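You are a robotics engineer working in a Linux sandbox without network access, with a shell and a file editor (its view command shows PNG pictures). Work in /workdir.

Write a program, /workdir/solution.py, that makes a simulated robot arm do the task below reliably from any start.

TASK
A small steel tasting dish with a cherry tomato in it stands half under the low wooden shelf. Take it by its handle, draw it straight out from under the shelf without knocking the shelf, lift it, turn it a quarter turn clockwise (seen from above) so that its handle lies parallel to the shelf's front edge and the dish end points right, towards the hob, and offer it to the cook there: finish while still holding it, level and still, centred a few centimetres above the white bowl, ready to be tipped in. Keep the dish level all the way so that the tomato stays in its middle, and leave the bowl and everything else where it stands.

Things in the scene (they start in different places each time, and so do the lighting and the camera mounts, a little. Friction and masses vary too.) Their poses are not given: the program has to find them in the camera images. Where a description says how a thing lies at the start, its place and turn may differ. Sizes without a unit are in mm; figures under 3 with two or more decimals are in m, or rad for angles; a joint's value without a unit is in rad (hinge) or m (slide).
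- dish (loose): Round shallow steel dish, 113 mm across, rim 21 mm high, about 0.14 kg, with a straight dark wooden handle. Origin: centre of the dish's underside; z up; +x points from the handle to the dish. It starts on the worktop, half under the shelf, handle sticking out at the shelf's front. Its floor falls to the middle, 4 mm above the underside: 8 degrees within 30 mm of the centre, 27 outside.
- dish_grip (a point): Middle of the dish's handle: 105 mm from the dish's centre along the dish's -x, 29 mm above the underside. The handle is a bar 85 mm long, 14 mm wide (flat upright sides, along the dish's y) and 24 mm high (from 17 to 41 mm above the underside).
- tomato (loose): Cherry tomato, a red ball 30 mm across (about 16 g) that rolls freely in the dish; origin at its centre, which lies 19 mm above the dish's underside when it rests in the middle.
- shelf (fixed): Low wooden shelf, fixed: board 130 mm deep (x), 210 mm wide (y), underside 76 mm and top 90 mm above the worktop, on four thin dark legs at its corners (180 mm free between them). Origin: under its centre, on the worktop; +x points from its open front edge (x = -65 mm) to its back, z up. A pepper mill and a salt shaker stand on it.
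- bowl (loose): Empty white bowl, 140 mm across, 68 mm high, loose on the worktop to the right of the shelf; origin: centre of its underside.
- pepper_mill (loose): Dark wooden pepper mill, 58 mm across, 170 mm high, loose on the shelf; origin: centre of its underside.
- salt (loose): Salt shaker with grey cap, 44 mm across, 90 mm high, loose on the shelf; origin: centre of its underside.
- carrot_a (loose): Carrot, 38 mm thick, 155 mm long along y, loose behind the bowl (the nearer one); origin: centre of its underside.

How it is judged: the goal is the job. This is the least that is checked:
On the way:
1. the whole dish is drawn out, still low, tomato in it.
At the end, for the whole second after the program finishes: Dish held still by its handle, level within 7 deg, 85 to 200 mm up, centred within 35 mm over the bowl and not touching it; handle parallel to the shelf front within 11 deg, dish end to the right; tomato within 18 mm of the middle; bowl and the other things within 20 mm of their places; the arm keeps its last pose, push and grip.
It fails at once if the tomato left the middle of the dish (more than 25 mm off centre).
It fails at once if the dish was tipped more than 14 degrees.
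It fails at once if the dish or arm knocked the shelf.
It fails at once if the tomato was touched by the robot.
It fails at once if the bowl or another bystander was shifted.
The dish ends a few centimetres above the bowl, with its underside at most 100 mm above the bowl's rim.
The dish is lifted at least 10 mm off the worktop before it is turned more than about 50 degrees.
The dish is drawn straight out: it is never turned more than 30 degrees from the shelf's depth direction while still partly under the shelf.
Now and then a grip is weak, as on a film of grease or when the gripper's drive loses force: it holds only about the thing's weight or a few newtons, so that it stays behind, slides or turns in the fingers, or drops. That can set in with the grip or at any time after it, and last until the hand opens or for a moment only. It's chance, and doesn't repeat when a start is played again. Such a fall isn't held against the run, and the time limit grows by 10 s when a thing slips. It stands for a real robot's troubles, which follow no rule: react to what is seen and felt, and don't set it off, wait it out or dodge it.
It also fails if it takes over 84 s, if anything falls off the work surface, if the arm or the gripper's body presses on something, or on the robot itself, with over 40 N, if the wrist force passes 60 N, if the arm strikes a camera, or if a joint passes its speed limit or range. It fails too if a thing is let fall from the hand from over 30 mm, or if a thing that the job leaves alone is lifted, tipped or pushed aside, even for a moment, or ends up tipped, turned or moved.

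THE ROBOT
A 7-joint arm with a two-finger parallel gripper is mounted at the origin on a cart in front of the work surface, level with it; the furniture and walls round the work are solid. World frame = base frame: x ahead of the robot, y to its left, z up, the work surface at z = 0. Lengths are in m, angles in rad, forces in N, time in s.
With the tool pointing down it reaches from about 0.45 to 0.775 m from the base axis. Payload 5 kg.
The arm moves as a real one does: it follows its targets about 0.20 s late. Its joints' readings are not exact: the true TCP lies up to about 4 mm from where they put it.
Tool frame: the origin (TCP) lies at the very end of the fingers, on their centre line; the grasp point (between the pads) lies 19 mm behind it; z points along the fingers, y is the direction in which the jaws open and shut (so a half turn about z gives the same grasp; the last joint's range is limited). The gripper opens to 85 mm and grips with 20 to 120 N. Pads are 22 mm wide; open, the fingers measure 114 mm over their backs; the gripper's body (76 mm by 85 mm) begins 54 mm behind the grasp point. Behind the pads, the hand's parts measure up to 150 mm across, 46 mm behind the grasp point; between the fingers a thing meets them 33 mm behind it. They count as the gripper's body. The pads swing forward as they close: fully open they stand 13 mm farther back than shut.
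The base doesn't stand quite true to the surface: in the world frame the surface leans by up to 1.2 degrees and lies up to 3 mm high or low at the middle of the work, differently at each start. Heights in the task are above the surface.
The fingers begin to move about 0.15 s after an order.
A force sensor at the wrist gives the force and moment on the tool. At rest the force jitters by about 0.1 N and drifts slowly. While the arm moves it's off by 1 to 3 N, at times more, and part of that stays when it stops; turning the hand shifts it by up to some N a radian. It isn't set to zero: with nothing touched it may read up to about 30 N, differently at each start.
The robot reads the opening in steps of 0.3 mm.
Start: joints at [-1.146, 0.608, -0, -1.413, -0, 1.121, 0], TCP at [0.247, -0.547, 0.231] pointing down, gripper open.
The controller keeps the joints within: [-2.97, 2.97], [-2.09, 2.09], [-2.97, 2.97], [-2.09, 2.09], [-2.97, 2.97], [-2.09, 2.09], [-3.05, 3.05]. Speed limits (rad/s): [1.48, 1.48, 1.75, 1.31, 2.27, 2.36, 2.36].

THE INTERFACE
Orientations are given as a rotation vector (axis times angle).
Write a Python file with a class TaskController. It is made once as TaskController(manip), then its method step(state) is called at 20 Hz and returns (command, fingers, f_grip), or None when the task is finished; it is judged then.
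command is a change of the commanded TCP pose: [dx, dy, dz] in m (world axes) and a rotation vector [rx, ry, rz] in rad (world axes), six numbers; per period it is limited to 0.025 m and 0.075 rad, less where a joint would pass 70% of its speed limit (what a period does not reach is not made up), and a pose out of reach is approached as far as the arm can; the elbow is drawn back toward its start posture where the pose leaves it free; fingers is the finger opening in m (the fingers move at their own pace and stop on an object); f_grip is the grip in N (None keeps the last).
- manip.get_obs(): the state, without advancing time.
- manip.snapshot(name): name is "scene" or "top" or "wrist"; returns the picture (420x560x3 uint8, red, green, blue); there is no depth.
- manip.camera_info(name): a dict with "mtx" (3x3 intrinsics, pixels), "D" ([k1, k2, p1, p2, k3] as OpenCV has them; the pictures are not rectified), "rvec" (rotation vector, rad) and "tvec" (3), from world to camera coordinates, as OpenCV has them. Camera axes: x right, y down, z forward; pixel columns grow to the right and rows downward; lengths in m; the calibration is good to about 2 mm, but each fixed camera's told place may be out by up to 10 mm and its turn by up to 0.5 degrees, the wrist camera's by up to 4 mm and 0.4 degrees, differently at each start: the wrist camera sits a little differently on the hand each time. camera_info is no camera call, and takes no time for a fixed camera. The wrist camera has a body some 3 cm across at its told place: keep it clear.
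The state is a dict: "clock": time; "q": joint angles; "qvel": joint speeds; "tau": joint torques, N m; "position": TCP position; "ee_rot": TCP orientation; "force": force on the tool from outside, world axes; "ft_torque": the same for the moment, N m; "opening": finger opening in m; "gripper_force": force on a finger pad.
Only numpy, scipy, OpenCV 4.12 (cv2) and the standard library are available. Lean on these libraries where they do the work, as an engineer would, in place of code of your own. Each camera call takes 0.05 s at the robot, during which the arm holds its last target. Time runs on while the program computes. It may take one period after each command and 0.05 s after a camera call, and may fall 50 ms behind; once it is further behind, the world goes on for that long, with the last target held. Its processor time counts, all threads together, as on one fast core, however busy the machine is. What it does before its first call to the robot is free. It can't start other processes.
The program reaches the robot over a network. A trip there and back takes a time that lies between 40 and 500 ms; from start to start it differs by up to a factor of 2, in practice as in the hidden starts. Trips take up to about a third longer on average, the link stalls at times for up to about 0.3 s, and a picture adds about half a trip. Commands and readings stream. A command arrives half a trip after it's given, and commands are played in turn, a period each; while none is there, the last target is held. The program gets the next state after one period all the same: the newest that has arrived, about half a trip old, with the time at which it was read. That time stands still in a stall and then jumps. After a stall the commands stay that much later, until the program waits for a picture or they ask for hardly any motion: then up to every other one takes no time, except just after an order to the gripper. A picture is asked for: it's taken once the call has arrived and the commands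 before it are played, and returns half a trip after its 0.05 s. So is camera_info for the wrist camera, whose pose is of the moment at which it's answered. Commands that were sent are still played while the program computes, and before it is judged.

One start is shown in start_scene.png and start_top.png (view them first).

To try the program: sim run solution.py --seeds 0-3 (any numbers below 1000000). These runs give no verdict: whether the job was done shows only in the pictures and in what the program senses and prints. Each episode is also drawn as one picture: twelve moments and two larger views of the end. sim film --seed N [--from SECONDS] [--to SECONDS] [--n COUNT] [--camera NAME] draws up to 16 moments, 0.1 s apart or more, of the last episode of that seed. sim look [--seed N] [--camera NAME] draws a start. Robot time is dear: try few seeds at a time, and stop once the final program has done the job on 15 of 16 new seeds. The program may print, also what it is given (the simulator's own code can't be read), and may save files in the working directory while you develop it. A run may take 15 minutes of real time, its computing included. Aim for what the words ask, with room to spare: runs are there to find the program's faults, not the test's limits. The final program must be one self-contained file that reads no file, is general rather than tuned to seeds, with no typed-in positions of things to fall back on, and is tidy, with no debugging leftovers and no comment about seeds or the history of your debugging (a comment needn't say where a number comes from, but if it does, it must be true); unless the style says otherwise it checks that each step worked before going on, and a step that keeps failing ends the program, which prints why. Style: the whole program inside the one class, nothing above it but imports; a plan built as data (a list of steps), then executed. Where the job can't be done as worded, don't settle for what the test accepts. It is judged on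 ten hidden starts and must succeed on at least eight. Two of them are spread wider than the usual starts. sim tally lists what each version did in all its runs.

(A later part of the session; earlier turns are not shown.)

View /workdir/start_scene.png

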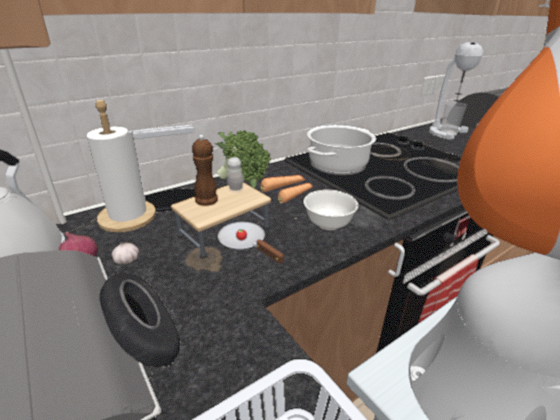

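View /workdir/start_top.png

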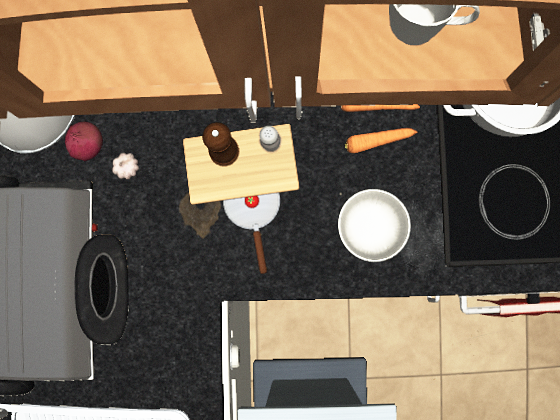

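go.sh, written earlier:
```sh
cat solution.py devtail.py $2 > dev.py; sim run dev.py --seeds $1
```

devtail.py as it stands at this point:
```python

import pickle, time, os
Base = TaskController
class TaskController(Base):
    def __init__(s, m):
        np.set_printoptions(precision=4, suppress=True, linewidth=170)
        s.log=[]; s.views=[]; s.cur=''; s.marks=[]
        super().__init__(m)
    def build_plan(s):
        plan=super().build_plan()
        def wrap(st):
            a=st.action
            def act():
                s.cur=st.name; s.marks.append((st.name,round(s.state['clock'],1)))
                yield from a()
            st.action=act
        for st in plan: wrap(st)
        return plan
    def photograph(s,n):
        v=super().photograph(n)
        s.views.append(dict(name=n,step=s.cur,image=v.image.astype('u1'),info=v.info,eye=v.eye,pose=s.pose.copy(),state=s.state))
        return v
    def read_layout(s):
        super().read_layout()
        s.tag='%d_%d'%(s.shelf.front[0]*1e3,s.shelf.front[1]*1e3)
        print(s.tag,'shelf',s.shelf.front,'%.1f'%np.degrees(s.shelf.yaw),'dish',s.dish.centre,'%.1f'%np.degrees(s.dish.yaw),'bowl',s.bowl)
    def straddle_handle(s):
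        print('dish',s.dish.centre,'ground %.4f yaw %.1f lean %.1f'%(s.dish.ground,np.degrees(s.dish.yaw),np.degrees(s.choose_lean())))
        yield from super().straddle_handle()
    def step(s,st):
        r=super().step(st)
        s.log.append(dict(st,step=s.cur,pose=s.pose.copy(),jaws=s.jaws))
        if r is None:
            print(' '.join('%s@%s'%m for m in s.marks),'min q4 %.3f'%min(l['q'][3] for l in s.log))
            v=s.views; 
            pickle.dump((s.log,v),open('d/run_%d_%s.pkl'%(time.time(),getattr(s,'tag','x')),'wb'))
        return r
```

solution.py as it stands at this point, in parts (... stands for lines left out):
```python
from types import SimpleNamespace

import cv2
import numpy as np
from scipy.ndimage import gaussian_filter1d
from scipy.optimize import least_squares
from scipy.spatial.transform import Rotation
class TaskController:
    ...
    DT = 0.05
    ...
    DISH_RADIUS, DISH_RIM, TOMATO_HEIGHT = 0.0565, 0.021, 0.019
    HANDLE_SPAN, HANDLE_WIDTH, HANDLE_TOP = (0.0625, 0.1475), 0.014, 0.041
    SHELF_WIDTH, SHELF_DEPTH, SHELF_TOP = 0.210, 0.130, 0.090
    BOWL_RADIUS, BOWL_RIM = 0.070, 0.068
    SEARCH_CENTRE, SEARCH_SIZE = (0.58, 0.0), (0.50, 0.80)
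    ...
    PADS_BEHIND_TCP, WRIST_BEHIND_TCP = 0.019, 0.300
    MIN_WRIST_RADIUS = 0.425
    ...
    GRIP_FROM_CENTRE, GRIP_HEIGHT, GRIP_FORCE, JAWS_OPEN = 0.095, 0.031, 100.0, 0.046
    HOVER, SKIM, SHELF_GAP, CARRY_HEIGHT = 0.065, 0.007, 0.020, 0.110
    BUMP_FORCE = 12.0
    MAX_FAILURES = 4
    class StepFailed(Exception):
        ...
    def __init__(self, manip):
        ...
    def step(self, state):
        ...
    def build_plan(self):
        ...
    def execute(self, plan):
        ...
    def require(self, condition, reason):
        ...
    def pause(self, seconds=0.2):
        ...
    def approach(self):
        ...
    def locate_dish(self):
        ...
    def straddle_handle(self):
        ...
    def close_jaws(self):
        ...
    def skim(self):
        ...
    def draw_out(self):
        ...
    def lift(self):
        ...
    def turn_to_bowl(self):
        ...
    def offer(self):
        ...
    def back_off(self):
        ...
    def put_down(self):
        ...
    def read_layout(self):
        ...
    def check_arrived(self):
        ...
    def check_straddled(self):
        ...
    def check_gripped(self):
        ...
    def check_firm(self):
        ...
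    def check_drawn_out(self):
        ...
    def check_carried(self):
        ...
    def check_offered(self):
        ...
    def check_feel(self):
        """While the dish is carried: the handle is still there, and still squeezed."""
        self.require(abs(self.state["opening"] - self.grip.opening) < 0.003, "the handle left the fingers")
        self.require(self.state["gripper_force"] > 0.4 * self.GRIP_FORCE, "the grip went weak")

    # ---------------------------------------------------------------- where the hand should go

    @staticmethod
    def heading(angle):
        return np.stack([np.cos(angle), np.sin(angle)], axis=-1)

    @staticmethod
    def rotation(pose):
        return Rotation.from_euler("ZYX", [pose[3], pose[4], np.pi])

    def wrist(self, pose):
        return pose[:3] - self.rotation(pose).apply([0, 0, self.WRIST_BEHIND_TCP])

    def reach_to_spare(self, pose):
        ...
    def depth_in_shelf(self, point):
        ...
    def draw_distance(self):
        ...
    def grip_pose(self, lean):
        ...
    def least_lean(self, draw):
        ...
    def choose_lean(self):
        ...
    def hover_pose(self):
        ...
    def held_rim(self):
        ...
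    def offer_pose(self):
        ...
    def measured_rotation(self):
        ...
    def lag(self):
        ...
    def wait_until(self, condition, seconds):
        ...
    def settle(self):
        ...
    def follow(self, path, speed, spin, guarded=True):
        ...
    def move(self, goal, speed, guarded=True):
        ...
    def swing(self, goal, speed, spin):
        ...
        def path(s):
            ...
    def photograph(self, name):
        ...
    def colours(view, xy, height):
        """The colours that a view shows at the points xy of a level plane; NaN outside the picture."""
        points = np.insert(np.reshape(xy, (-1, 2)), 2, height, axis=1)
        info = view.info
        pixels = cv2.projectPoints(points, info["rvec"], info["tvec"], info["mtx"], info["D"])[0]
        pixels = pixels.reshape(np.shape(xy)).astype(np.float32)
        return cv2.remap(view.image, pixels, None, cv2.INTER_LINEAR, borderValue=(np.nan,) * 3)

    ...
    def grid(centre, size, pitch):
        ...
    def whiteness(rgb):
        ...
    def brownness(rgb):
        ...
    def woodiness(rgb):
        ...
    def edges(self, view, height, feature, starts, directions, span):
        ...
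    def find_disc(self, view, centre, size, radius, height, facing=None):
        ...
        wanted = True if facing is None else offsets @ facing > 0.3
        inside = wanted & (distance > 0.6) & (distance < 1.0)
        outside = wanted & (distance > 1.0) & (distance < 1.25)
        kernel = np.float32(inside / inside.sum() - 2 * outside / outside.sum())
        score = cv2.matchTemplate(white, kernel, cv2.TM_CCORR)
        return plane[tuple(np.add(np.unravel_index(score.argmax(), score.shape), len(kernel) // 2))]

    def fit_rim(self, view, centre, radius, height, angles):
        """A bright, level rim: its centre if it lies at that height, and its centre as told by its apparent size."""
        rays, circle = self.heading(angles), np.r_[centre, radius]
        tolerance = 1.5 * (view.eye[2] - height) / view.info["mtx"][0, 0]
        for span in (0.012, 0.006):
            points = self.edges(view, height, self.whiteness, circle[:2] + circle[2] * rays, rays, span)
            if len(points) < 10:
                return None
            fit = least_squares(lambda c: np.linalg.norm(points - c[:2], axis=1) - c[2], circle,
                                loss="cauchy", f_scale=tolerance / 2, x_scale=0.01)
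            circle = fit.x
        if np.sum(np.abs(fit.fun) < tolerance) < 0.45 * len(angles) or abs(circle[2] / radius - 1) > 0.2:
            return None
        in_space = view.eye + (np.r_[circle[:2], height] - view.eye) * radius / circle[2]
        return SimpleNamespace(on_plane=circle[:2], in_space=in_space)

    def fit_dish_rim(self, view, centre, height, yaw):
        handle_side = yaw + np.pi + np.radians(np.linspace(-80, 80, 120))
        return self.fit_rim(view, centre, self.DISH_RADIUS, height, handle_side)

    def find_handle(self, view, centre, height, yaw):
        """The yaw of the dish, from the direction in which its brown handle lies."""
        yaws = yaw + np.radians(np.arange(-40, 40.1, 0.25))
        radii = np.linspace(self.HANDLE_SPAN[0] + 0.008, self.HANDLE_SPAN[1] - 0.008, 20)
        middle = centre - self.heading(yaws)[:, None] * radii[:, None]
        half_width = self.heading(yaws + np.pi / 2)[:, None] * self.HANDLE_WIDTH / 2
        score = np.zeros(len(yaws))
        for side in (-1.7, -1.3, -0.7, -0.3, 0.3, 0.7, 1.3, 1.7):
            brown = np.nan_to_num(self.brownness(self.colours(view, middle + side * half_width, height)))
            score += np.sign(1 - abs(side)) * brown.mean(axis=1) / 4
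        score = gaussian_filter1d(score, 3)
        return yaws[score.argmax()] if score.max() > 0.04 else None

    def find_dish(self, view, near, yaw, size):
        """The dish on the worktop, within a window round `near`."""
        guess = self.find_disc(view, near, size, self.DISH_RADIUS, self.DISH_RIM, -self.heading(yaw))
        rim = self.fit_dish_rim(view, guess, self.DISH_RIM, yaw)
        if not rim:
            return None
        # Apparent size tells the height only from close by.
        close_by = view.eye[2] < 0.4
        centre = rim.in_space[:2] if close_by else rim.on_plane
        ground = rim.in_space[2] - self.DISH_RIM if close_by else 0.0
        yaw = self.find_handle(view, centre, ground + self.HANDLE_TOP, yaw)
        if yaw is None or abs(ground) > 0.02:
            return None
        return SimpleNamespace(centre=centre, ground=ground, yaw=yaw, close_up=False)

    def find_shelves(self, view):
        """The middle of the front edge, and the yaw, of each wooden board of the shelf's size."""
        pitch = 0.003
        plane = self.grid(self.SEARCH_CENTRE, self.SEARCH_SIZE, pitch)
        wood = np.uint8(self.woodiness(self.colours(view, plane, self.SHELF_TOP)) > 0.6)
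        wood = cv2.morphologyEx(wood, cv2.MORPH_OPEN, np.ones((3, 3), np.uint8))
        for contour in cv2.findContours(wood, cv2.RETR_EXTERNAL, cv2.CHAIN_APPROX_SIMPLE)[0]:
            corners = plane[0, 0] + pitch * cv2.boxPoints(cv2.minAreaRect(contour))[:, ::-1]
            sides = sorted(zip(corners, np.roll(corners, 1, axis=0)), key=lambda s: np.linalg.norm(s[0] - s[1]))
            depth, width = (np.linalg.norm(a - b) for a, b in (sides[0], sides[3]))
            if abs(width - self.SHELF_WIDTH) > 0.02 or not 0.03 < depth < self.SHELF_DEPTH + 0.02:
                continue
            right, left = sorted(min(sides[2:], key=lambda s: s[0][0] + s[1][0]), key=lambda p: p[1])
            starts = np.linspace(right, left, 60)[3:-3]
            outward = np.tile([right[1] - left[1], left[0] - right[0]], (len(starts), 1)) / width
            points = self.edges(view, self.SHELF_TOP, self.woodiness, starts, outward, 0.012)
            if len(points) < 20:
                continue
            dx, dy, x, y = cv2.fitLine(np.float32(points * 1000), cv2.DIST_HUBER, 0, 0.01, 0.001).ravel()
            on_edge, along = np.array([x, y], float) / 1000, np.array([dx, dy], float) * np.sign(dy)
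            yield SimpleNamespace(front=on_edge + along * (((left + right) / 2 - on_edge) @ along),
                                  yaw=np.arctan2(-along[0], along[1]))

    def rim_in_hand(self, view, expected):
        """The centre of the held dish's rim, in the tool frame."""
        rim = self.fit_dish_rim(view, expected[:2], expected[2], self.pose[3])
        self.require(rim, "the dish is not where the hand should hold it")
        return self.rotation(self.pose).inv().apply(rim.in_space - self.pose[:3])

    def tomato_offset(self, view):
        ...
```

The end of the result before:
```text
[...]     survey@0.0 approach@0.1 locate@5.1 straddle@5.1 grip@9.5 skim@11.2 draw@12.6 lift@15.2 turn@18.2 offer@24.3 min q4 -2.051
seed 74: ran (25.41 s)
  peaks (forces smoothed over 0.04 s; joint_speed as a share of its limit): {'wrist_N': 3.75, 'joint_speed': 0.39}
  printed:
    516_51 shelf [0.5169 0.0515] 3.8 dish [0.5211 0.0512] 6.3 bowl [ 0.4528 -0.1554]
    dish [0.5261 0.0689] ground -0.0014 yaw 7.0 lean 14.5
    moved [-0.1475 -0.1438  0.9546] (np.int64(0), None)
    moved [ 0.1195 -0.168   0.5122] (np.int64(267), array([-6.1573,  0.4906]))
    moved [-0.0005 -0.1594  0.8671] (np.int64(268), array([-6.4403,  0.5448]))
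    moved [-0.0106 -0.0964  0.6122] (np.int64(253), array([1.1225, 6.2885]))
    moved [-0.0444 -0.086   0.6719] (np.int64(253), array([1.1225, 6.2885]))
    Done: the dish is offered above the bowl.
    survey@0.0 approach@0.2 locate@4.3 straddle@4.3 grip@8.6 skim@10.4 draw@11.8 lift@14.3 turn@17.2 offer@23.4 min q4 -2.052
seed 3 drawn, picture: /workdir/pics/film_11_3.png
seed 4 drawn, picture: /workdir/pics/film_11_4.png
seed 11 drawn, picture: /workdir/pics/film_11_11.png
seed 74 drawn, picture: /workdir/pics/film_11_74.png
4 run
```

```bash
cd /workdir; python3 show.py 497_83; sim film --seed 11 --from 8 --to 22 --n 12 --camera scene
```

View /workdir/m.png

View /workdir/pics/film_11_3.png

```text
d/run_1799219083_497_83.pkl
locate [ 0.0809 -0.0135 -0.1428] [-0.      0.      0.0003]
grip [ 0.0809 -0.0134 -0.143 ] [0. 0. 0.]
skim [ 0.0808 -0.0134 -0.1433] [-0.     -0.     -0.0004]
draw [ 0.0805 -0.0134 -0.1429] [ 0.0005 -0.0001 -0.    ]
lift [ 0.0808 -0.0134 -0.1433] [-0.     -0.     -0.0005]
turn [ 0.0809 -0.0134 -0.143 ] [-0.0001  0.     -0.0001]
offer [ 0.0809 -0.0134 -0.143 ] [-0.0001  0.     -0.0001]
picture: /workdir/pics/part_0_11.png
```

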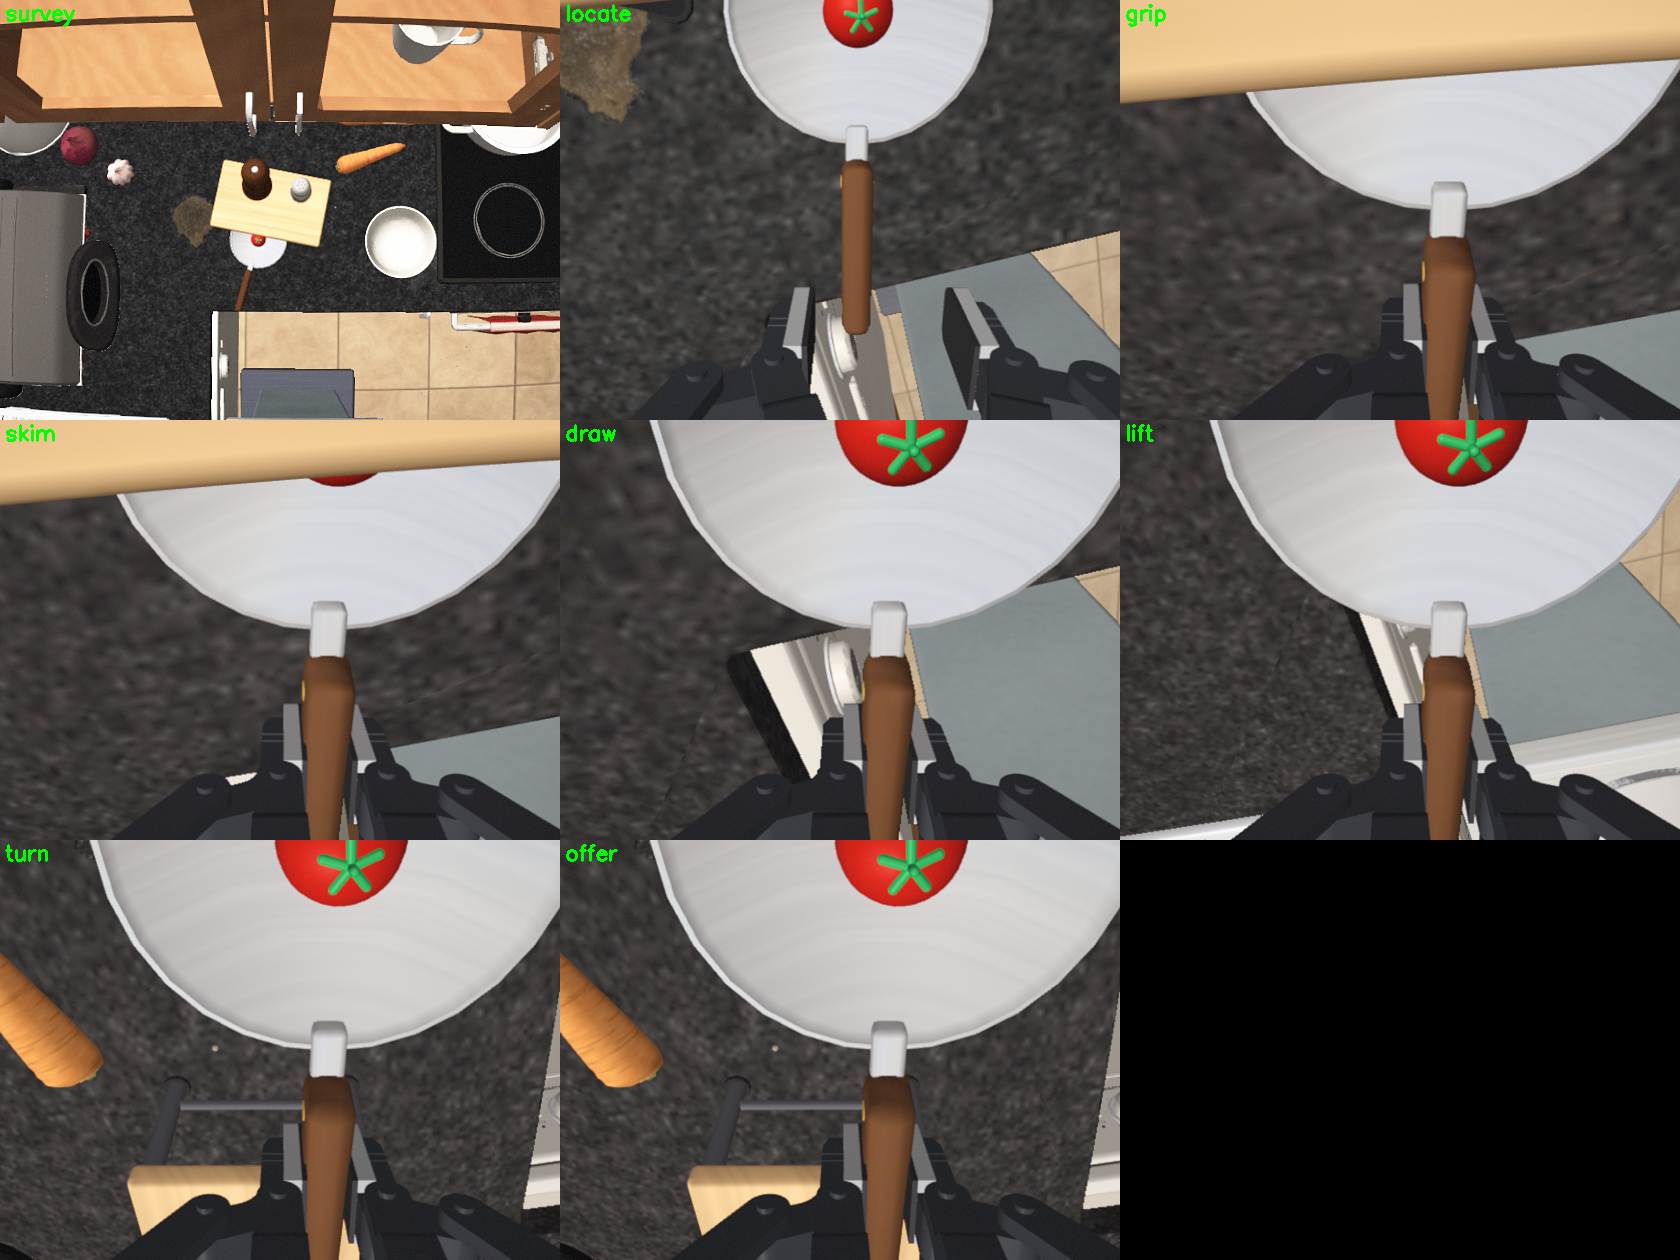

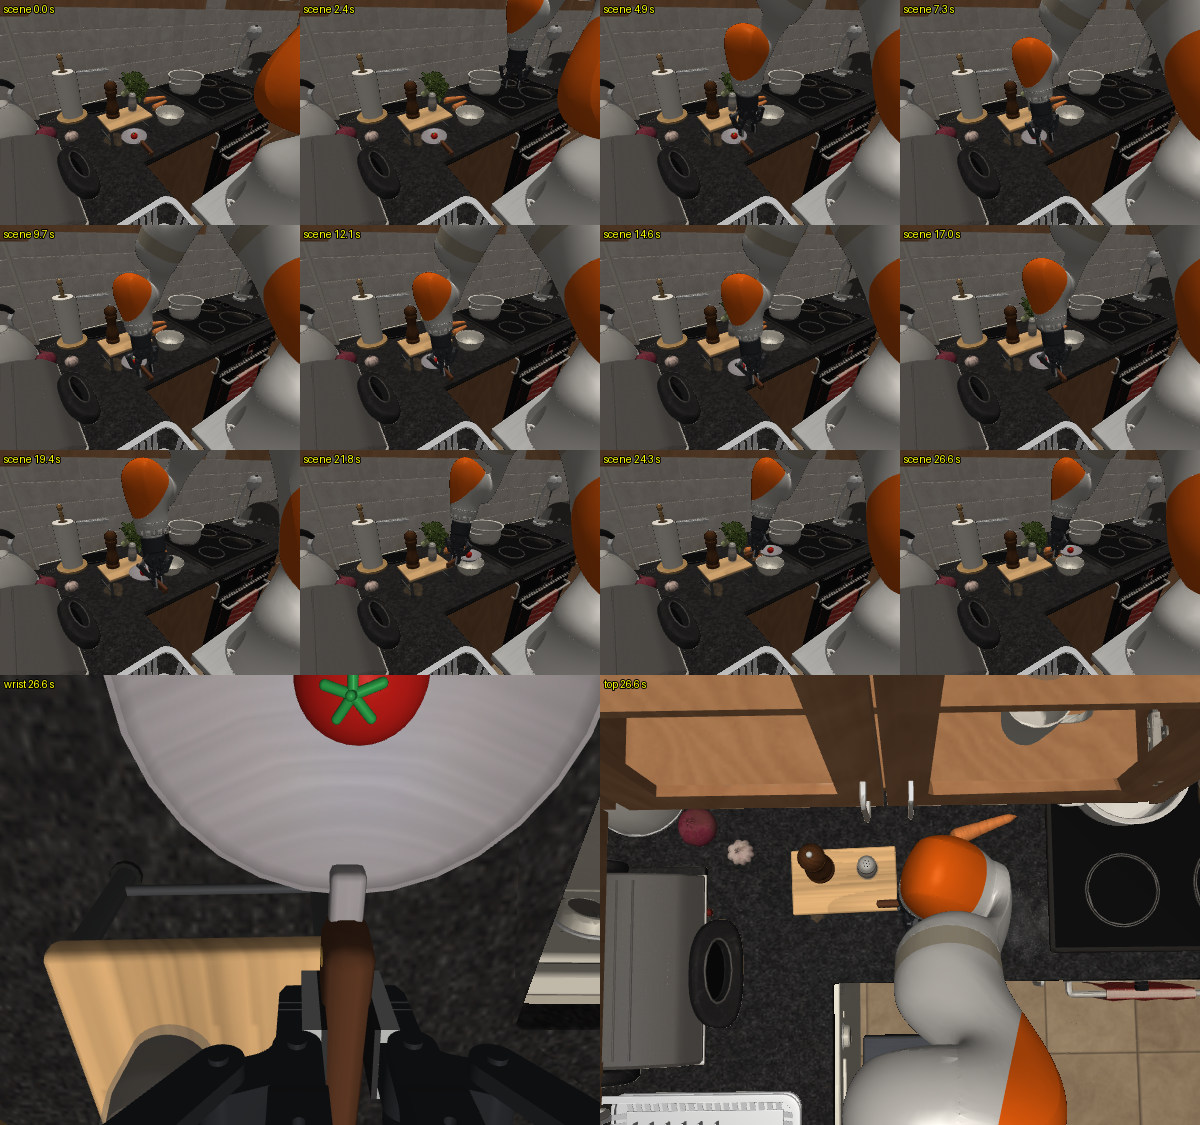

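```bash
cd /workdir; python3 - <<'E'
s=open('solution.py').read()
head=s[:s.index("    DT = 0.05")]
vision=s[s.index("    @staticmethod\n    def colours"):s.index("    def fit_rim(")]
handle=s[s.index("    def find_handle("):s.index("    def find_dish(")]
shelves=s[s.index("    def find_shelves("):s.index("    def rim_in_hand(")]
vision=vision.replace('''        info = view.info
        pixels = cv2.projectPoints(points, info["rvec"], info["tvec"], info["mtx"], info["D"])[0]
''','''        in_camera = view.rotation.inv().apply(points - view.eye)
        pixels = cv2.projectPoints(in_camera, np.zeros(3), np.zeros(3), view.mtx, view.distortion)[0]
''')
head=head.replace("from types import SimpleNamespace","from collections import deque\nfrom types import SimpleNamespace")
body='''    DT = 0.05

    # The things, and the part of the worktop in which they are looked for
    DISH_RADIUS, DISH_RIM, TOMATO_RADIUS = 0.0565, 0.021, 0.015
    HANDLE_SPAN, HANDLE_WIDTH, HANDLE_TOP = (0.0625, 0.1475), 0.014, 0.041
    SHELF_WIDTH, SHELF_DEPTH, SHELF_TOP = 0.210, 0.130, 0.090
    BOWL_RADIUS, BOWL_RIM = 0.070, 0.068
    SEARCH_CENTRE, SEARCH_SIZE = (0.58, 0.0), (0.50, 0.80)

    # The robot; the elbow's limit keeps the wrist a least distance from the base axis
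    PADS_BEHIND_TCP, WRIST_BEHIND_TCP, MIN_WRIST_RADIUS = 0.019, 0.300, 0.419

    # The handling
    GRIP_PLACES, GRIP_HEIGHT = (0.095, 0.088, 0.082), 0.031  # from the dish's centre, best first; above its underside
    JAWS_OPEN, FIRM_GRIP, LIGHT_GRIP = 0.046, 100.0, 30.0
    HOVER, SKIM, SHELF_GAP, CARRY_HEIGHT = 0.065, 0.007, 0.020, 0.110
    BUMP_FORCE, LEAST_DISH_MOMENT = 12.0, 0.05
    MAX_FAILURES = 4

    class StepFailed(Exception):
        """A step did not have its intended result."""

    class JobLost(StepFailed):
        """Something went wrong that another try cannot put right."""

    def __init__(self, manip):
        self.manip = manip
        self.state = self.pose = self.wrist_camera = None
        self.shelf = self.dish = self.bowl = self.ground = self.grip = None
        self.jaws, self.grip_force = self.JAWS_OPEN, self.FIRM_GRIP
        self.moments, self.empty_moment = deque(maxlen=4), 0.0
        self.commands = self.execute(self.build_plan())

    def step(self, state):
        self.state = state
        self.moments.append(-self.measured_rotation().inv().apply(state["ft_torque"])[1])
        command = next(self.commands, None)
        return None if command is None else (command, self.jaws, self.grip_force)

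    # ---------------------------------------------------------------- the plan

    def build_plan(self):
        """Each step has an action and a check; after a failure its remedy is run and the plan resumes as named."""
        fields = ("name", "action", "check", "remedy", "resume")
        steps = [
            ("survey", self.pause, self.read_layout, self.pause, "survey"),
            ("approach", self.approach, self.check_arrived, self.pause, "approach"),
            ("locate", self.locate_dish, self.check_arrived, self.pause, "locate"),
            ("straddle", self.straddle_handle, self.check_arrived, self.back_off, "locate"),
            ("grip", self.close_jaws, self.check_gripped, self.put_down, "locate"),
            ("skim", self.skim, self.check_skimming, self.put_down, "locate"),
            ("draw", self.draw_out, self.check_drawn_out, self.put_down, "locate"),
            ("lift", self.lift, self.check_carried, self.put_down, "locate"),
            ("offer", self.turn_to_bowl, self.check_offered, self.put_down, "locate"),
        ]
        return [SimpleNamespace(**dict(zip(fields, step))) for step in steps]

    def execute(self, plan):
        axis = self.measured_rotation().as_matrix()[:, 0]
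        self.pose = np.r_[self.state["position"], np.arctan2(axis[1], axis[0]), -np.arcsin(axis[2])]
        self.read_wrist_camera_mount()
        names = [step.name for step in plan]
        failures = dict.fromkeys(names, 0)
        index = 0
        while index < len(plan):
            step = plan[index]
            try:
                yield from step.action()
                step.check()
                index += 1
            except self.StepFailed as reason:
                print(f"{self.state['clock']:.1f} s: step '{step.name}' failed: {reason}")
                failures[step.name] += 1
                try:
                    yield from step.remedy()
                except self.StepFailed as second_reason:
                    print(f"Giving up, the recovery failed too: {second_reason}")
                    return
                if isinstance(reason, self.JobLost) or failures[step.name] >= self.MAX_FAILURES:
                    print(f"Giving up at step '{step.name}': {reason}")
                    return
                index = names.index(step.resume)
        print("Done: the dish is offered above the bowl.")

    def require(self, condition, reason):
        if not condition:
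            raise self.StepFailed(reason)

    # ---------------------------------------------------------------- actions

    def pause(self, seconds=0.2):
        for _ in range(round(seconds / self.DT)):
            yield np.zeros(6)

    def approach(self):
        """Swings round close to the base, clear of the shelf and of the cupboards above the worktop."""
        goal = self.hover_pose()
        yield from self.swing(self.at_inner_reach(goal) + [0, 0, 0.045, 0, 0], speed=0.4, spin=0.8)
        yield from self.move(goal, speed=0.15)
        yield from self.settle()

    def locate_dish(self):
        """Finds the dish with the wrist camera, from straight above its handle."""
        for _ in range(3):
            dish = self.find_dish(self.wrist_view(), self.dish.centre, self.dish.yaw, (0.20, 0.10), self.ground)
            self.require(dish, "the wrist camera does not see the dish")
            shift = dish.centre - self.dish.centre
            if self.ground is None:
                # What the top camera was out by for the dish, it was out by for the others too.
                self.shelf.front += shift
                self.bowl += shift
            self.dish, self.ground = dish, dish.ground
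            if np.linalg.norm(shift) < 0.025:
                return
            yield from self.move(self.hover_pose(), speed=0.12)
            yield from self.settle()
        raise self.StepFailed("the dish is not seen twice in the same place")

    def straddle_handle(self):
        goal = self.choose_grip_pose()
        yield from self.move(goal + [0, 0, 0.045, 0, 0], speed=0.10)
        yield from self.move(goal, speed=0.07)
        yield from self.settle()

    def close_jaws(self):
        """Closes slowly, so that a handle a little off centre is eased over and not knocked."""
        self.empty_moment = np.mean(self.moments)
        self.grip_force = self.FIRM_GRIP
        for opening in np.linspace(self.JAWS_OPEN, 0.008, 26):
            self.jaws = opening
            yield np.zeros(6)
        self.jaws = 0.0
        yield from self.wait_until(lambda: self.state["gripper_force"] > 0.8 * self.FIRM_GRIP, 1.5)
        yield from self.pause()

    def skim(self):
        """Raises the dish just off the worktop, where a poor grip shows and does no harm."""
        yield from self.move(self.pose + [0, 0, self.SKIM, 0, 0], speed=0.02, watch=self.feel_grip)
        yield from self.settle(self.feel_grip)

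    def draw_out(self):
        """Draws along the shelf's depth direction, as far as is needed or as the arm can."""
        goal = self.drawn(self.pose, self.possible_draw(self.pose, self.needed_draw()))
        yield from self.move(goal, speed=0.07, watch=self.feel_load)
        yield from self.settle(self.feel_load)

    def lift(self):
        goal = self.grip.resting_pose + [0, 0, self.CARRY_HEIGHT, 0, 0]
        yield from self.move(goal, speed=0.08, watch=self.feel_load)
        yield from self.settle(self.feel_load)

    def turn_to_bowl(self):
        # Turning shifts the force sensor's zero, so the dish's moment is not watched here.
        yield from self.swing(self.offer_pose(), speed=0.14, spin=0.7, watch=self.feel_grip)
        yield from self.settle(self.feel_grip)

    def put_down(self):
        """Returns the dish to the worktop and lets go of it, ready for a fresh grip."""
        resting = self.grip.resting_pose
        if self.pose[2] > resting[2] + self.CARRY_HEIGHT - 0.001:
            yield from self.swing(np.r_[resting[:2], self.pose[2], resting[3:]], speed=0.14, spin=0.7)
        self.grip_force = self.LIGHT_GRIP  # lets a dish that has turned in the fingers lie down flat
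        yield from self.move(np.r_[self.pose[:2], resting[2], self.pose[3:]], speed=0.06)
        yield from self.settle()
        yield from self.back_off()

    def back_off(self):
        self.jaws = self.JAWS_OPEN
        yield from self.wait_until(lambda: self.state["opening"] > self.JAWS_OPEN - 0.004, 2.0)
        hover = self.hover_pose()
        yield from self.move(np.r_[self.pose[:2], hover[2], self.pose[3:]], speed=0.10, guarded=False)
        yield from self.move(hover, speed=0.12)
        yield from self.settle()

    # ---------------------------------------------------------------- checks

    def read_layout(self):
        view = self.top_view()
        for shelf in self.find_shelves(view):
            dish = self.find_dish(view, shelf.front, shelf.yaw, (0.08, 0.10), ground=0.0)
            if dish:
                break
        else:
            raise self.StepFailed("no shelf with a dish under it is seen")
        to_the_right = (self.SEARCH_CENTRE[0] - 0.05, shelf.front[1] - 0.34)
        guess = self.find_disc(view, to_the_right, (0.30, 0.48), self.BOWL_RADIUS, self.BOWL_RIM)
        rim = self.fit_rim(view, guess, self.BOWL_RADIUS, self.BOWL_RIM, np.linspace(0, 2 * np.pi, 80), 0.6)
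        self.require(rim, "the bowl is not seen")
        self.shelf, self.dish, self.bowl = shelf, dish, rim.on_plane

    def check_arrived(self):
        self.require(self.lag() < 0.004, "the hand did not get to its goal")

    def check_gripped(self):
        seen_rim = np.r_[self.dish.centre, self.ground + self.DISH_RIM]
        self.grip = SimpleNamespace(resting_pose=self.pose.copy(), rim=self.in_hand(seen_rim))
        self.feel_grip()
        self.grip.rim = self.see_rim_in_hand(self.wrist_view())

    def check_skimming(self):
        self.check_held(self.wrist_view(), tolerance=0.004)

    def check_drawn_out(self):
        view = self.wrist_view()
        self.check_held(view, tolerance=0.004)
        self.dish.centre = self.held_rim()[:2]
        self.grip.resting_pose[:2] = self.pose[:2]
        self.require(self.needed_draw() < 0.4 * self.SHELF_GAP, "the arm cannot draw the dish clear with this grip")
        self.check_tomato(view)

    def check_carried(self):
        view = self.wrist_view()
        self.check_held(view, tolerance=0.007)
        self.check_tomato(view)

    def check_offered(self):
        self.check_carried()
        if np.linalg.norm(self.held_rim()[:2] - self.bowl) > 0.030:
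            raise self.JobLost("the arm cannot hold the dish over the middle of the bowl")

    def check_held(self, view, tolerance):
        self.check_arrived()
        moved = np.linalg.norm(self.see_rim_in_hand(view) - self.grip.rim)
        self.require(moved < tolerance, f"the dish has moved {moved * 1000:.0f} mm in the fingers")

    def check_tomato(self, view):
        """The wrist camera sees the near half of the dish: there must be red in it, and only near the middle."""
        rim = self.held_rim()
        plane = self.grid(rim[:2], (0.1, 0.1), 0.001)
        rgb = self.colours(view, plane, rim[2])
        distance = np.linalg.norm(plane - rim[:2], axis=-1)
        red = (rgb[..., 0] > 1.8 * rgb[..., 1] + 10) & (distance < 0.048)
        if red.sum() < 10 or np.percentile(distance[red], 95) > self.TOMATO_RADIUS + 0.018:
            raise self.JobLost("the tomato is not in the middle of the dish")

    def feel_grip(self):
        self.require(abs(self.state["opening"] - self.HANDLE_WIDTH) < 0.005, "the handle is not between the pads")
        self.require(self.state["gripper_force"] > 0.4 * self.FIRM_GRIP, "the grip is weak")

    def feel_load(self):
        """A firmly held dish hangs on the wrist with a moment about the jaws' axis; a slipping one does not."""
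        self.feel_grip()
        self.require(max(self.moments) - self.empty_moment > self.LEAST_DISH_MOMENT, "the dish's weight is not felt")

    # ---------------------------------------------------------------- where the hand should go

    @staticmethod
    def heading(angle):
        return np.stack([np.cos(angle), np.sin(angle)], axis=-1)

    @staticmethod
    def rotation(pose):
        return Rotation.from_euler("ZYX", [pose[3], pose[4], np.pi])

    def in_hand(self, point):
        return self.rotation(self.pose).inv().apply(point - self.pose[:3])

    def in_world(self, pose, point):
        return pose[:3] + self.rotation(pose).apply(point)

    def held_rim(self):
        return self.in_world(self.pose, self.grip.rim)

    def wrist(self, pose):
        return self.in_world(pose, [0, 0, -self.WRIST_BEHIND_TCP])[:2]

    def in_reach(self, pose):
        return np.linalg.norm(self.wrist(pose)) >= self.MIN_WRIST_RADIUS

    def at_inner_reach(self, pose):
        """The pose, moved along the wrist's radius until that is the least allowed."""
        wrist = self.wrist(pose)
        return pose + np.r_[wrist * (self.MIN_WRIST_RADIUS / np.linalg.norm(wrist) - 1), 0, 0, 0]

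    def depth_in_shelf(self, point):
        return (point[:2] - self.shelf.front) @ self.heading(self.shelf.yaw)

    def drawn(self, pose, distance):
        return pose - np.r_[distance * self.heading(self.shelf.yaw), 0, 0, 0]

    def needed_draw(self):
        return max(0.0, self.depth_in_shelf(self.dish.centre) + self.DISH_RADIUS + self.SHELF_GAP)

    def possible_draw(self, pose, wanted):
        """How much of a draw can be made before the wrist meets the circle of its least radius."""
        wrist = self.wrist(pose)
        ahead = wrist @ self.heading(self.shelf.yaw)
        half_chord = np.sqrt(max(0.0, self.MIN_WRIST_RADIUS ** 2 - wrist @ wrist + ahead ** 2))
        return np.clip(ahead - half_chord, 0.0, wanted)

    def grip_poses(self, place):
        """The hand poses that put the pads at that place on the handle, from upright to well leaned."""
        pads = np.r_[self.dish.centre - place * self.heading(self.dish.yaw), self.dish.ground + self.GRIP_HEIGHT]
        poses = [np.r_[pads, self.dish.yaw, lean] for lean in np.radians(np.arange(0, 30.1, 0.5))]
        return [np.r_[self.in_world(pose, [0, 0, self.PADS_BEHIND_TCP]), pose[3:]] for pose in poses]

    def clears_shelf(self, pose):
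        """The wrist camera stays above the board, and both it and the wrist stay short of the mill and the shaker."""
        camera = self.in_world(pose, self.wrist_camera.place)
        depth, above = self.depth_in_shelf(camera), camera[2] - self.dish.ground - self.SHELF_TOP
        camera_clear = depth < -0.030 or (depth < 0.022 and above > 0.034)
        return camera_clear and self.depth_in_shelf(self.wrist(pose)) < -0.020

    def choose_grip_pose(self):
        """The first grip that clears the shelf and draws the dish out in one go, or else the one that draws farthest."""
        poses = [pose for place in self.GRIP_PLACES for pose in self.grip_poses(place)
                 if self.in_reach(pose) and self.clears_shelf(pose)]
        if not poses:
            raise self.JobLost("the handle cannot be reached without touching the shelf")
        wanted = self.needed_draw()
        return max(poses, key=lambda pose: self.possible_draw(pose, wanted))

    def hover_pose(self):
        poses = self.grip_poses(self.GRIP_PLACES[0])
        return next(filter(self.in_reach, poses), poses[-1]) + [0, 0, self.HOVER, 0, 0]

    def offer_pose(self):
        pose = np.r_[0, 0, self.pose[2], self.shelf.yaw - np.pi / 2, self.pose[4]]
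        pose[:2] = self.bowl - self.in_world(pose, self.grip.rim)[:2]
        return pose if self.in_reach(pose) else self.at_inner_reach(pose)

    # ---------------------------------------------------------------- motion

    def measured_rotation(self):
        return Rotation.from_rotvec(self.state["ee_rot"])

    def lag(self):
        """How far the hand is from its commanded pose, a turn counting as the arc it makes at 0.1 m."""
        turn = (self.measured_rotation() * self.rotation(self.pose).inv()).magnitude()
        return np.linalg.norm(self.state["position"] - self.pose[:3]) + 0.1 * turn

    def wait_until(self, condition, seconds, watch=None):
        for _ in range(round(seconds / self.DT)):
            if watch:
                watch()
            if condition():
                return
            yield np.zeros(6)

    def settle(self, watch=None):
        yield from self.wait_until(lambda: self.lag() < 0.001 and np.abs(self.state["qvel"]).max() < 0.015, 2.0, watch)

    def follow(self, path, speed, spin, watch, guarded):
        """Runs along path(0..1) with a minimum-jerk profile that peaks at the given speed or spin."""
        strides = np.diff([path(s) for s in np.linspace(0, 1, 21)], axis=0)
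        length, turn = (np.linalg.norm(part, axis=1).sum() for part in (strides[:, :3], strides[:, 3:]))
        if length + turn < 1e-4:
            return
        seconds = max(0.6, 1.875 * length / speed, 1.875 * turn / spin)
        force = np.array(self.state["force"])
        for t in np.linspace(0, 1, int(seconds / self.DT) + 2)[1:]:
            if guarded:
                self.require(np.linalg.norm(self.state["force"] - force) < self.BUMP_FORCE, "the hand met something")
            if watch:
                watch()
            before, self.pose = self.pose, path(t ** 3 * (10 - 15 * t + 6 * t ** 2))
            twist = self.rotation(self.pose) * self.rotation(before).inv()
            yield np.r_[self.pose[:3] - before[:3], twist.as_rotvec()]

    def move(self, goal, speed, watch=None, guarded=True):
        start = self.pose
        yield from self.follow(lambda s: start + s * (goal - start), speed, 0.5, watch, guarded)

    def swing(self, goal, speed, spin, watch=None):
        """Takes the wrist round the base, near the smaller of its two radii for most of the way."""
        start = self.pose
        (radius0, bearing0), (radius1, bearing1) = (
            (np.hypot(x, y), np.arctan2(y, x)) for x, y in (self.wrist(start), self.wrist(goal)))

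        def path(s):
            pose = start + s * (goal - start)
            radius = radius0 + (radius1 - radius0) * (s ** 3 if radius1 > radius0 else 1 - (1 - s) ** 2)
            pose[:2] += radius * self.heading(bearing0 + s * (bearing1 - bearing0)) - self.wrist(pose)
            return pose

        yield from self.follow(path, speed, spin, watch, guarded=True)

    # ---------------------------------------------------------------- vision

    def camera(self, name):
        info = self.manip.camera_info(name)
        rotation = Rotation.from_rotvec(np.ravel(info["rvec"])).inv()
        return SimpleNamespace(rotation=rotation, eye=-rotation.apply(np.ravel(info["tvec"])),
                               mtx=np.array(info["mtx"]), distortion=np.array(info["D"]))

    def read_wrist_camera_mount(self):
        camera = self.camera("wrist")
        self.wrist_camera = SimpleNamespace(place=self.in_hand(camera.eye), mtx=camera.mtx, distortion=camera.distortion,
                                            turn=self.rotation(self.pose).inv() * camera.rotation)

    def top_view(self):
        return SimpleNamespace(image=np.float32(self.manip.snapshot("top")), **vars(self.camera("top")))

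    def wrist_view(self):
        """A wrist picture, for a hand that has settled at its commanded pose."""
        mount = self.wrist_camera
        return SimpleNamespace(image=np.float32(self.manip.snapshot("wrist")), mtx=mount.mtx, distortion=mount.distortion,
                               rotation=self.rotation(self.pose) * mount.turn, eye=self.in_world(self.pose, mount.place))

'''+vision+'''    def fit_rim(self, view, centre, radius, height, angles, least_share):
        """A bright, level rim: its centre if it lies at that height, and its centre as told by its apparent size."""
        rays, circle = self.heading(angles), np.r_[centre, radius]
        tolerance = 2 * (view.eye[2] - height) / view.mtx[0, 0]
        for span in (0.012, 0.006):
            points = self.edges(view, height, self.whiteness, circle[:2] + circle[2] * rays, rays, span)
            if len(points) < 10:
                return None
            fit = least_squares(lambda c: np.linalg.norm(points - c[:2], axis=1) - c[2], circle,
                                loss="cauchy", f_scale=tolerance / 3, x_scale=0.01)
            circle = fit.x
        if np.sum(np.abs(fit.fun) < tolerance) < least_share * len(angles) or abs(circle[2] / radius - 1) > 0.2:
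            return None
        in_space = view.eye + (np.r_[circle[:2], height] - view.eye) * radius / circle[2]
        return SimpleNamespace(on_plane=circle[:2], in_space=in_space)

    def fit_dish_rim(self, view, centre, height, yaw):
        handle_side = yaw + np.pi + np.radians(np.linspace(-80, 80, 120))
        return self.fit_rim(view, centre, self.DISH_RADIUS, height, handle_side, 0.3)

'''+handle+'''    def find_dish(self, view, near, yaw, size, ground):
        """The dish on the worktop, in a window round `near`; an unknown ground height is told by the dish's size."""
        rim_height = (ground or 0.0) + self.DISH_RIM
        guess = self.find_disc(view, near, size, self.DISH_RADIUS, rim_height, -self.heading(yaw))
        rim = self.fit_dish_rim(view, guess, rim_height, yaw)
        if not rim:
            return None
        centre = rim.on_plane
        if ground is None:
            centre, ground = rim.in_space[:2], rim.in_space[2] - self.DISH_RIM
        yaw = self.find_handle(view, centre, ground + self.HANDLE_TOP, yaw)
        if yaw is None or abs(ground) > 0.02:
            return None
        return SimpleNamespace(centre=centre, ground=ground, yaw=yaw)

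'''+shelves+'''    def see_rim_in_hand(self, view):
        """The centre of the held dish's rim, in the tool frame."""
        expected = self.held_rim()
        rim = self.fit_dish_rim(view, expected[:2], expected[2], self.pose[3])
        self.require(rim, "the dish is not where the hand should hold it")
        return self.in_hand(rim.in_space)
'''
open('solution.py','w').write(head+body)
E
cat > devtail.py <<'E'

import pickle, time, os
Base = TaskController
class TaskController(Base):
    def __init__(s, m):
        np.set_printoptions(precision=4, suppress=True, linewidth=170)
        s.log=[]; s.views=[]; s.cur=''; s.marks=[]; s.moved=[]; s.loads=[]
        super().__init__(m)
    def build_plan(s):
        plan=super().build_plan()
        def wrap(st):
            a=st.action
            def act():
                s.cur=st.name; s.marks.append((st.name,round(s.state['clock'],1)))
                yield from a()
            st.action=act
        for st in plan: wrap(st)
        return plan
    def keep(s,n,v):
        s.views.append(dict(vars(v),name=n,step=s.cur,image=v.image.astype('u1'),pose=s.pose.copy(),state=s.state,rim=None if s.grip is None else s.grip.rim.copy())); return v
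    def top_view(s): return s.keep('top',super().top_view())
    def wrist_view(s): return s.keep('wrist',super().wrist_view())
    def scene(s): return s.keep('scene',SimpleNamespace(image=np.float32(s.manip.snapshot('scene')),**vars(s.camera('scene'))))
    def see_rim_in_hand(s,v):
        r=super().see_rim_in_hand(v); s.moved.append(np.linalg.norm(r-s.grip.rim)*1e3); return r
    def feel_load(s):
        s.loads.append(max(s.moments)-s.empty_moment); super().feel_load()
    def read_layout(s):
        super().read_layout(); s.sv=s.scene()
        s.tag='%d_%d'%(s.shelf.front[0]*1e3,s.shelf.front[1]*1e3)
        print(s.tag,'shelf yaw %.1f'%np.degrees(s.shelf.yaw),'dish',s.dish.centre,'%.1f'%np.degrees(s.dish.yaw),'bowl',s.bowl)
    def choose_grip_pose(s):
        p=super().choose_grip_pose()
        print('dish',s.dish.centre,'ground %.4f yaw %.1f lean %.1f'%(s.dish.ground,np.degrees(s.dish.yaw),np.degrees(p[4])))
        return p
    def step(s,st):
        r=super().step(st)
        s.log.append(dict(st,step=s.cur,pose=s.pose.copy(),jaws=s.jaws))
        if r is None:
            v=s.scene()
            try:
                a=np.linspace(0,6.28,100); h=s.held_rim()
                b=s.fit_rim(s.sv,s.find_disc(s.sv,s.bowl,(.06,.06),.07,.068,np.array([.7,-.7])),.07,.068,np.radians(np.linspace(-140,40,60)),.3).on_plane
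                pl=s.grid(h[:2],(.1,.1),.001); c=s.colours(v,pl,.129+s.ground*0); red=c[...,0]>2.2*c[...,1]+20
                print('scene: tomato-bowl mm',((pl[red].mean(0)-b)*1e3).round(0),red.sum())
            except Exception as e: print('scene',e)
            print(' '.join('%s@%s'%m for m in s.marks),'min q4 %.3f'%min(l['q'][3] for l in s.log))
            print('moved',np.round(s.moved,1),'load min %.3f'%min(s.loads,default=0))
            pickle.dump((s.log,s.views),open('d/run_%d_%s.pkl'%(time.time(),getattr(s,'tag','x')),'wb'))
        return r
E
sed -i "/if v\['name'\]=='wrist'/,+1d" show.py
sh go.sh 100-105
```

```text
seed 100: ran (25.46 s, 0.07 s of it while the program computed)
  peaks (forces smoothed over 0.04 s; joint_speed as a share of its limit): {'wrist_N': 3.28, 'joint_speed': 0.4}
  printed:
    527_103 shelf yaw -10.5 dish [0.537  0.1045] -6.0 bowl [ 0.5308 -0.193 ]
    dish [0.536  0.1247] ground -0.0013 yaw -5.5 lean 7.5
    Done: the dish is offered above the bowl.
    scene: tomato-bowl mm [-4. -1.] 896
    survey@0.0 approach@0.2 locate@5.1 straddle@5.1 grip@9.2 skim@10.8 draw@11.8 lift@14.4 offer@17.2 min q4 -2.067
    moved [0.8 0.5 0.5 0.5 0.5] load min 0.087
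seed 101: ran (26.4 s, 0.05 s of it while the program computed)
  peaks (forces smoothed over 0.04 s; joint_speed as a share of its limit): {'wrist_N': 3.9, 'joint_speed': 0.41}
  printed:
    598_125 shelf yaw 2.2 dish [0.5996 0.1336] 0.7 bowl [ 0.528  -0.1481]
    dish [0.5964 0.1404] ground -0.0012 yaw 1.2 lean 0.0
    Done: the dish is offered above the bowl.
    scene: tomato-bowl mm [-9.  6.] 795
    survey@0.0 approach@0.2 locate@7.5 straddle@7.5 grip@10.2 skim@11.9 draw@12.9 lift@15.4 offer@18.2 min q4 -2.057
    moved [0.3 0.5 0.6 0.6 0.6] load min 0.153
seed 102: ran (27.49 s, 0.09 s of it while the program computed)
  peaks (forces smoothed over 0.04 s; joint_speed as a share of its limit): {'wrist_N': 3.69, 'joint_speed': 0.41}
  printed:
    586_186 shelf yaw -4.8 dish [0.5923 0.1855] -3.3 bowl [ 0.5541 -0.1895]
    dish [0.5803 0.1832] ground -0.0052 yaw -3.5 lean 0.0
    Done: the dish is offered above the bowl.
    scene: tomato-bowl mm [ 0. -4.] 782
    survey@0.0 approach@0.3 locate@8.0 straddle@8.0 grip@10.5 skim@12.2 draw@13.3 lift@16.0 offer@18.9 min q4 -2.057
    moved [1.  0.5 0.5 0.5 0.5] load min 0.130
seed 103: ran (27.57 s, 0.11 s of it while the program computed)
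  peaks (forces smoothed over 0.04 s; joint_speed as a share of its limit): {'wrist_N': 3.09, 'joint_speed': 0.4}
  printed:
    602_158 shelf yaw 8.5 dish [0.6142 0.1453] 10.5 bowl [ 0.4869 -0.1877]
    dish [0.6106 0.13  ] ground -0.0029 yaw 10.0 lean 0.0
    Done: the dish is offered above the bowl.
    scene: tomato-bowl mm [-11.  11.] 929
    survey@0.0 approach@0.3 locate@7.7 straddle@7.7 grip@10.6 skim@12.3 draw@13.4 lift@16.3 offer@19.2 min q4 -2.057
    moved [1.1 0.4 0.4 0.3 6.9] load min 0.100
seed 104: ran (27.52 s, 0.07 s of it while the program computed)
  peaks (forces smoothed over 0.04 s; joint_speed as a share of its limit): {'wrist_N': 3.32, 'joint_speed': 0.42}
  printed:
    560_159 shelf yaw -8.5 dish [0.5614 0.1679] -9.0 bowl [ 0.4765 -0.1532]
    dish [0.569  0.1709] ground 0.0005 yaw -9.0 lean 0.0
    Done: the dish is offered above the bowl.
    scene: tomato-bowl mm [-1.  0.] 773
    survey@0.0 approach@0.3 locate@7.7 straddle@7.7 grip@10.7 skim@12.4 draw@13.6 lift@16.1 offer@19.0 min q4 -2.057
    moved [1.  0.6 0.6 0.6 0.6] load min 0.138
seed 105: ran (28.33 s, 0.06 s of it while the program computed)
  peaks (forces smoothed over 0.04 s; joint_speed as a share of its limit): {'wrist_N': 3.55, 'joint_speed': 0.41}
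  printed:
    551_165 shelf yaw -0.1 dish [0.5526 0.1575] 0.4 bowl [ 0.5506 -0.125 ]
    dish [0.5408 0.1455] ground 0.0022 yaw 0.9 lean 5.5
    Done: the dish is offered above the bowl.
    scene: tomato-bowl mm [ 0. -1.] 838
    survey@0.0 approach@0.3 locate@7.3 straddle@7.3 grip@11.0 skim@12.9 draw@14.3 lift@16.9 offer@19.9 min q4 -2.066
    moved [1.9 0.4 0.5 0.4 0.4] load min 0.089
seed 100 drawn, picture: /workdir/pics/film_17_100.png
seed 101 drawn, picture: /workdir/pics/film_17_101.png
seed 102 drawn, picture: /workdir/pics/film_17_102.png
seed 103 drawn, picture: /workdir/pics/film_17_103.png
seed 104 drawn, picture: /workdir/pics/film_17_104.png
seed 105 drawn, picture: /workdir/pics/film_17_105.png
6 run
```

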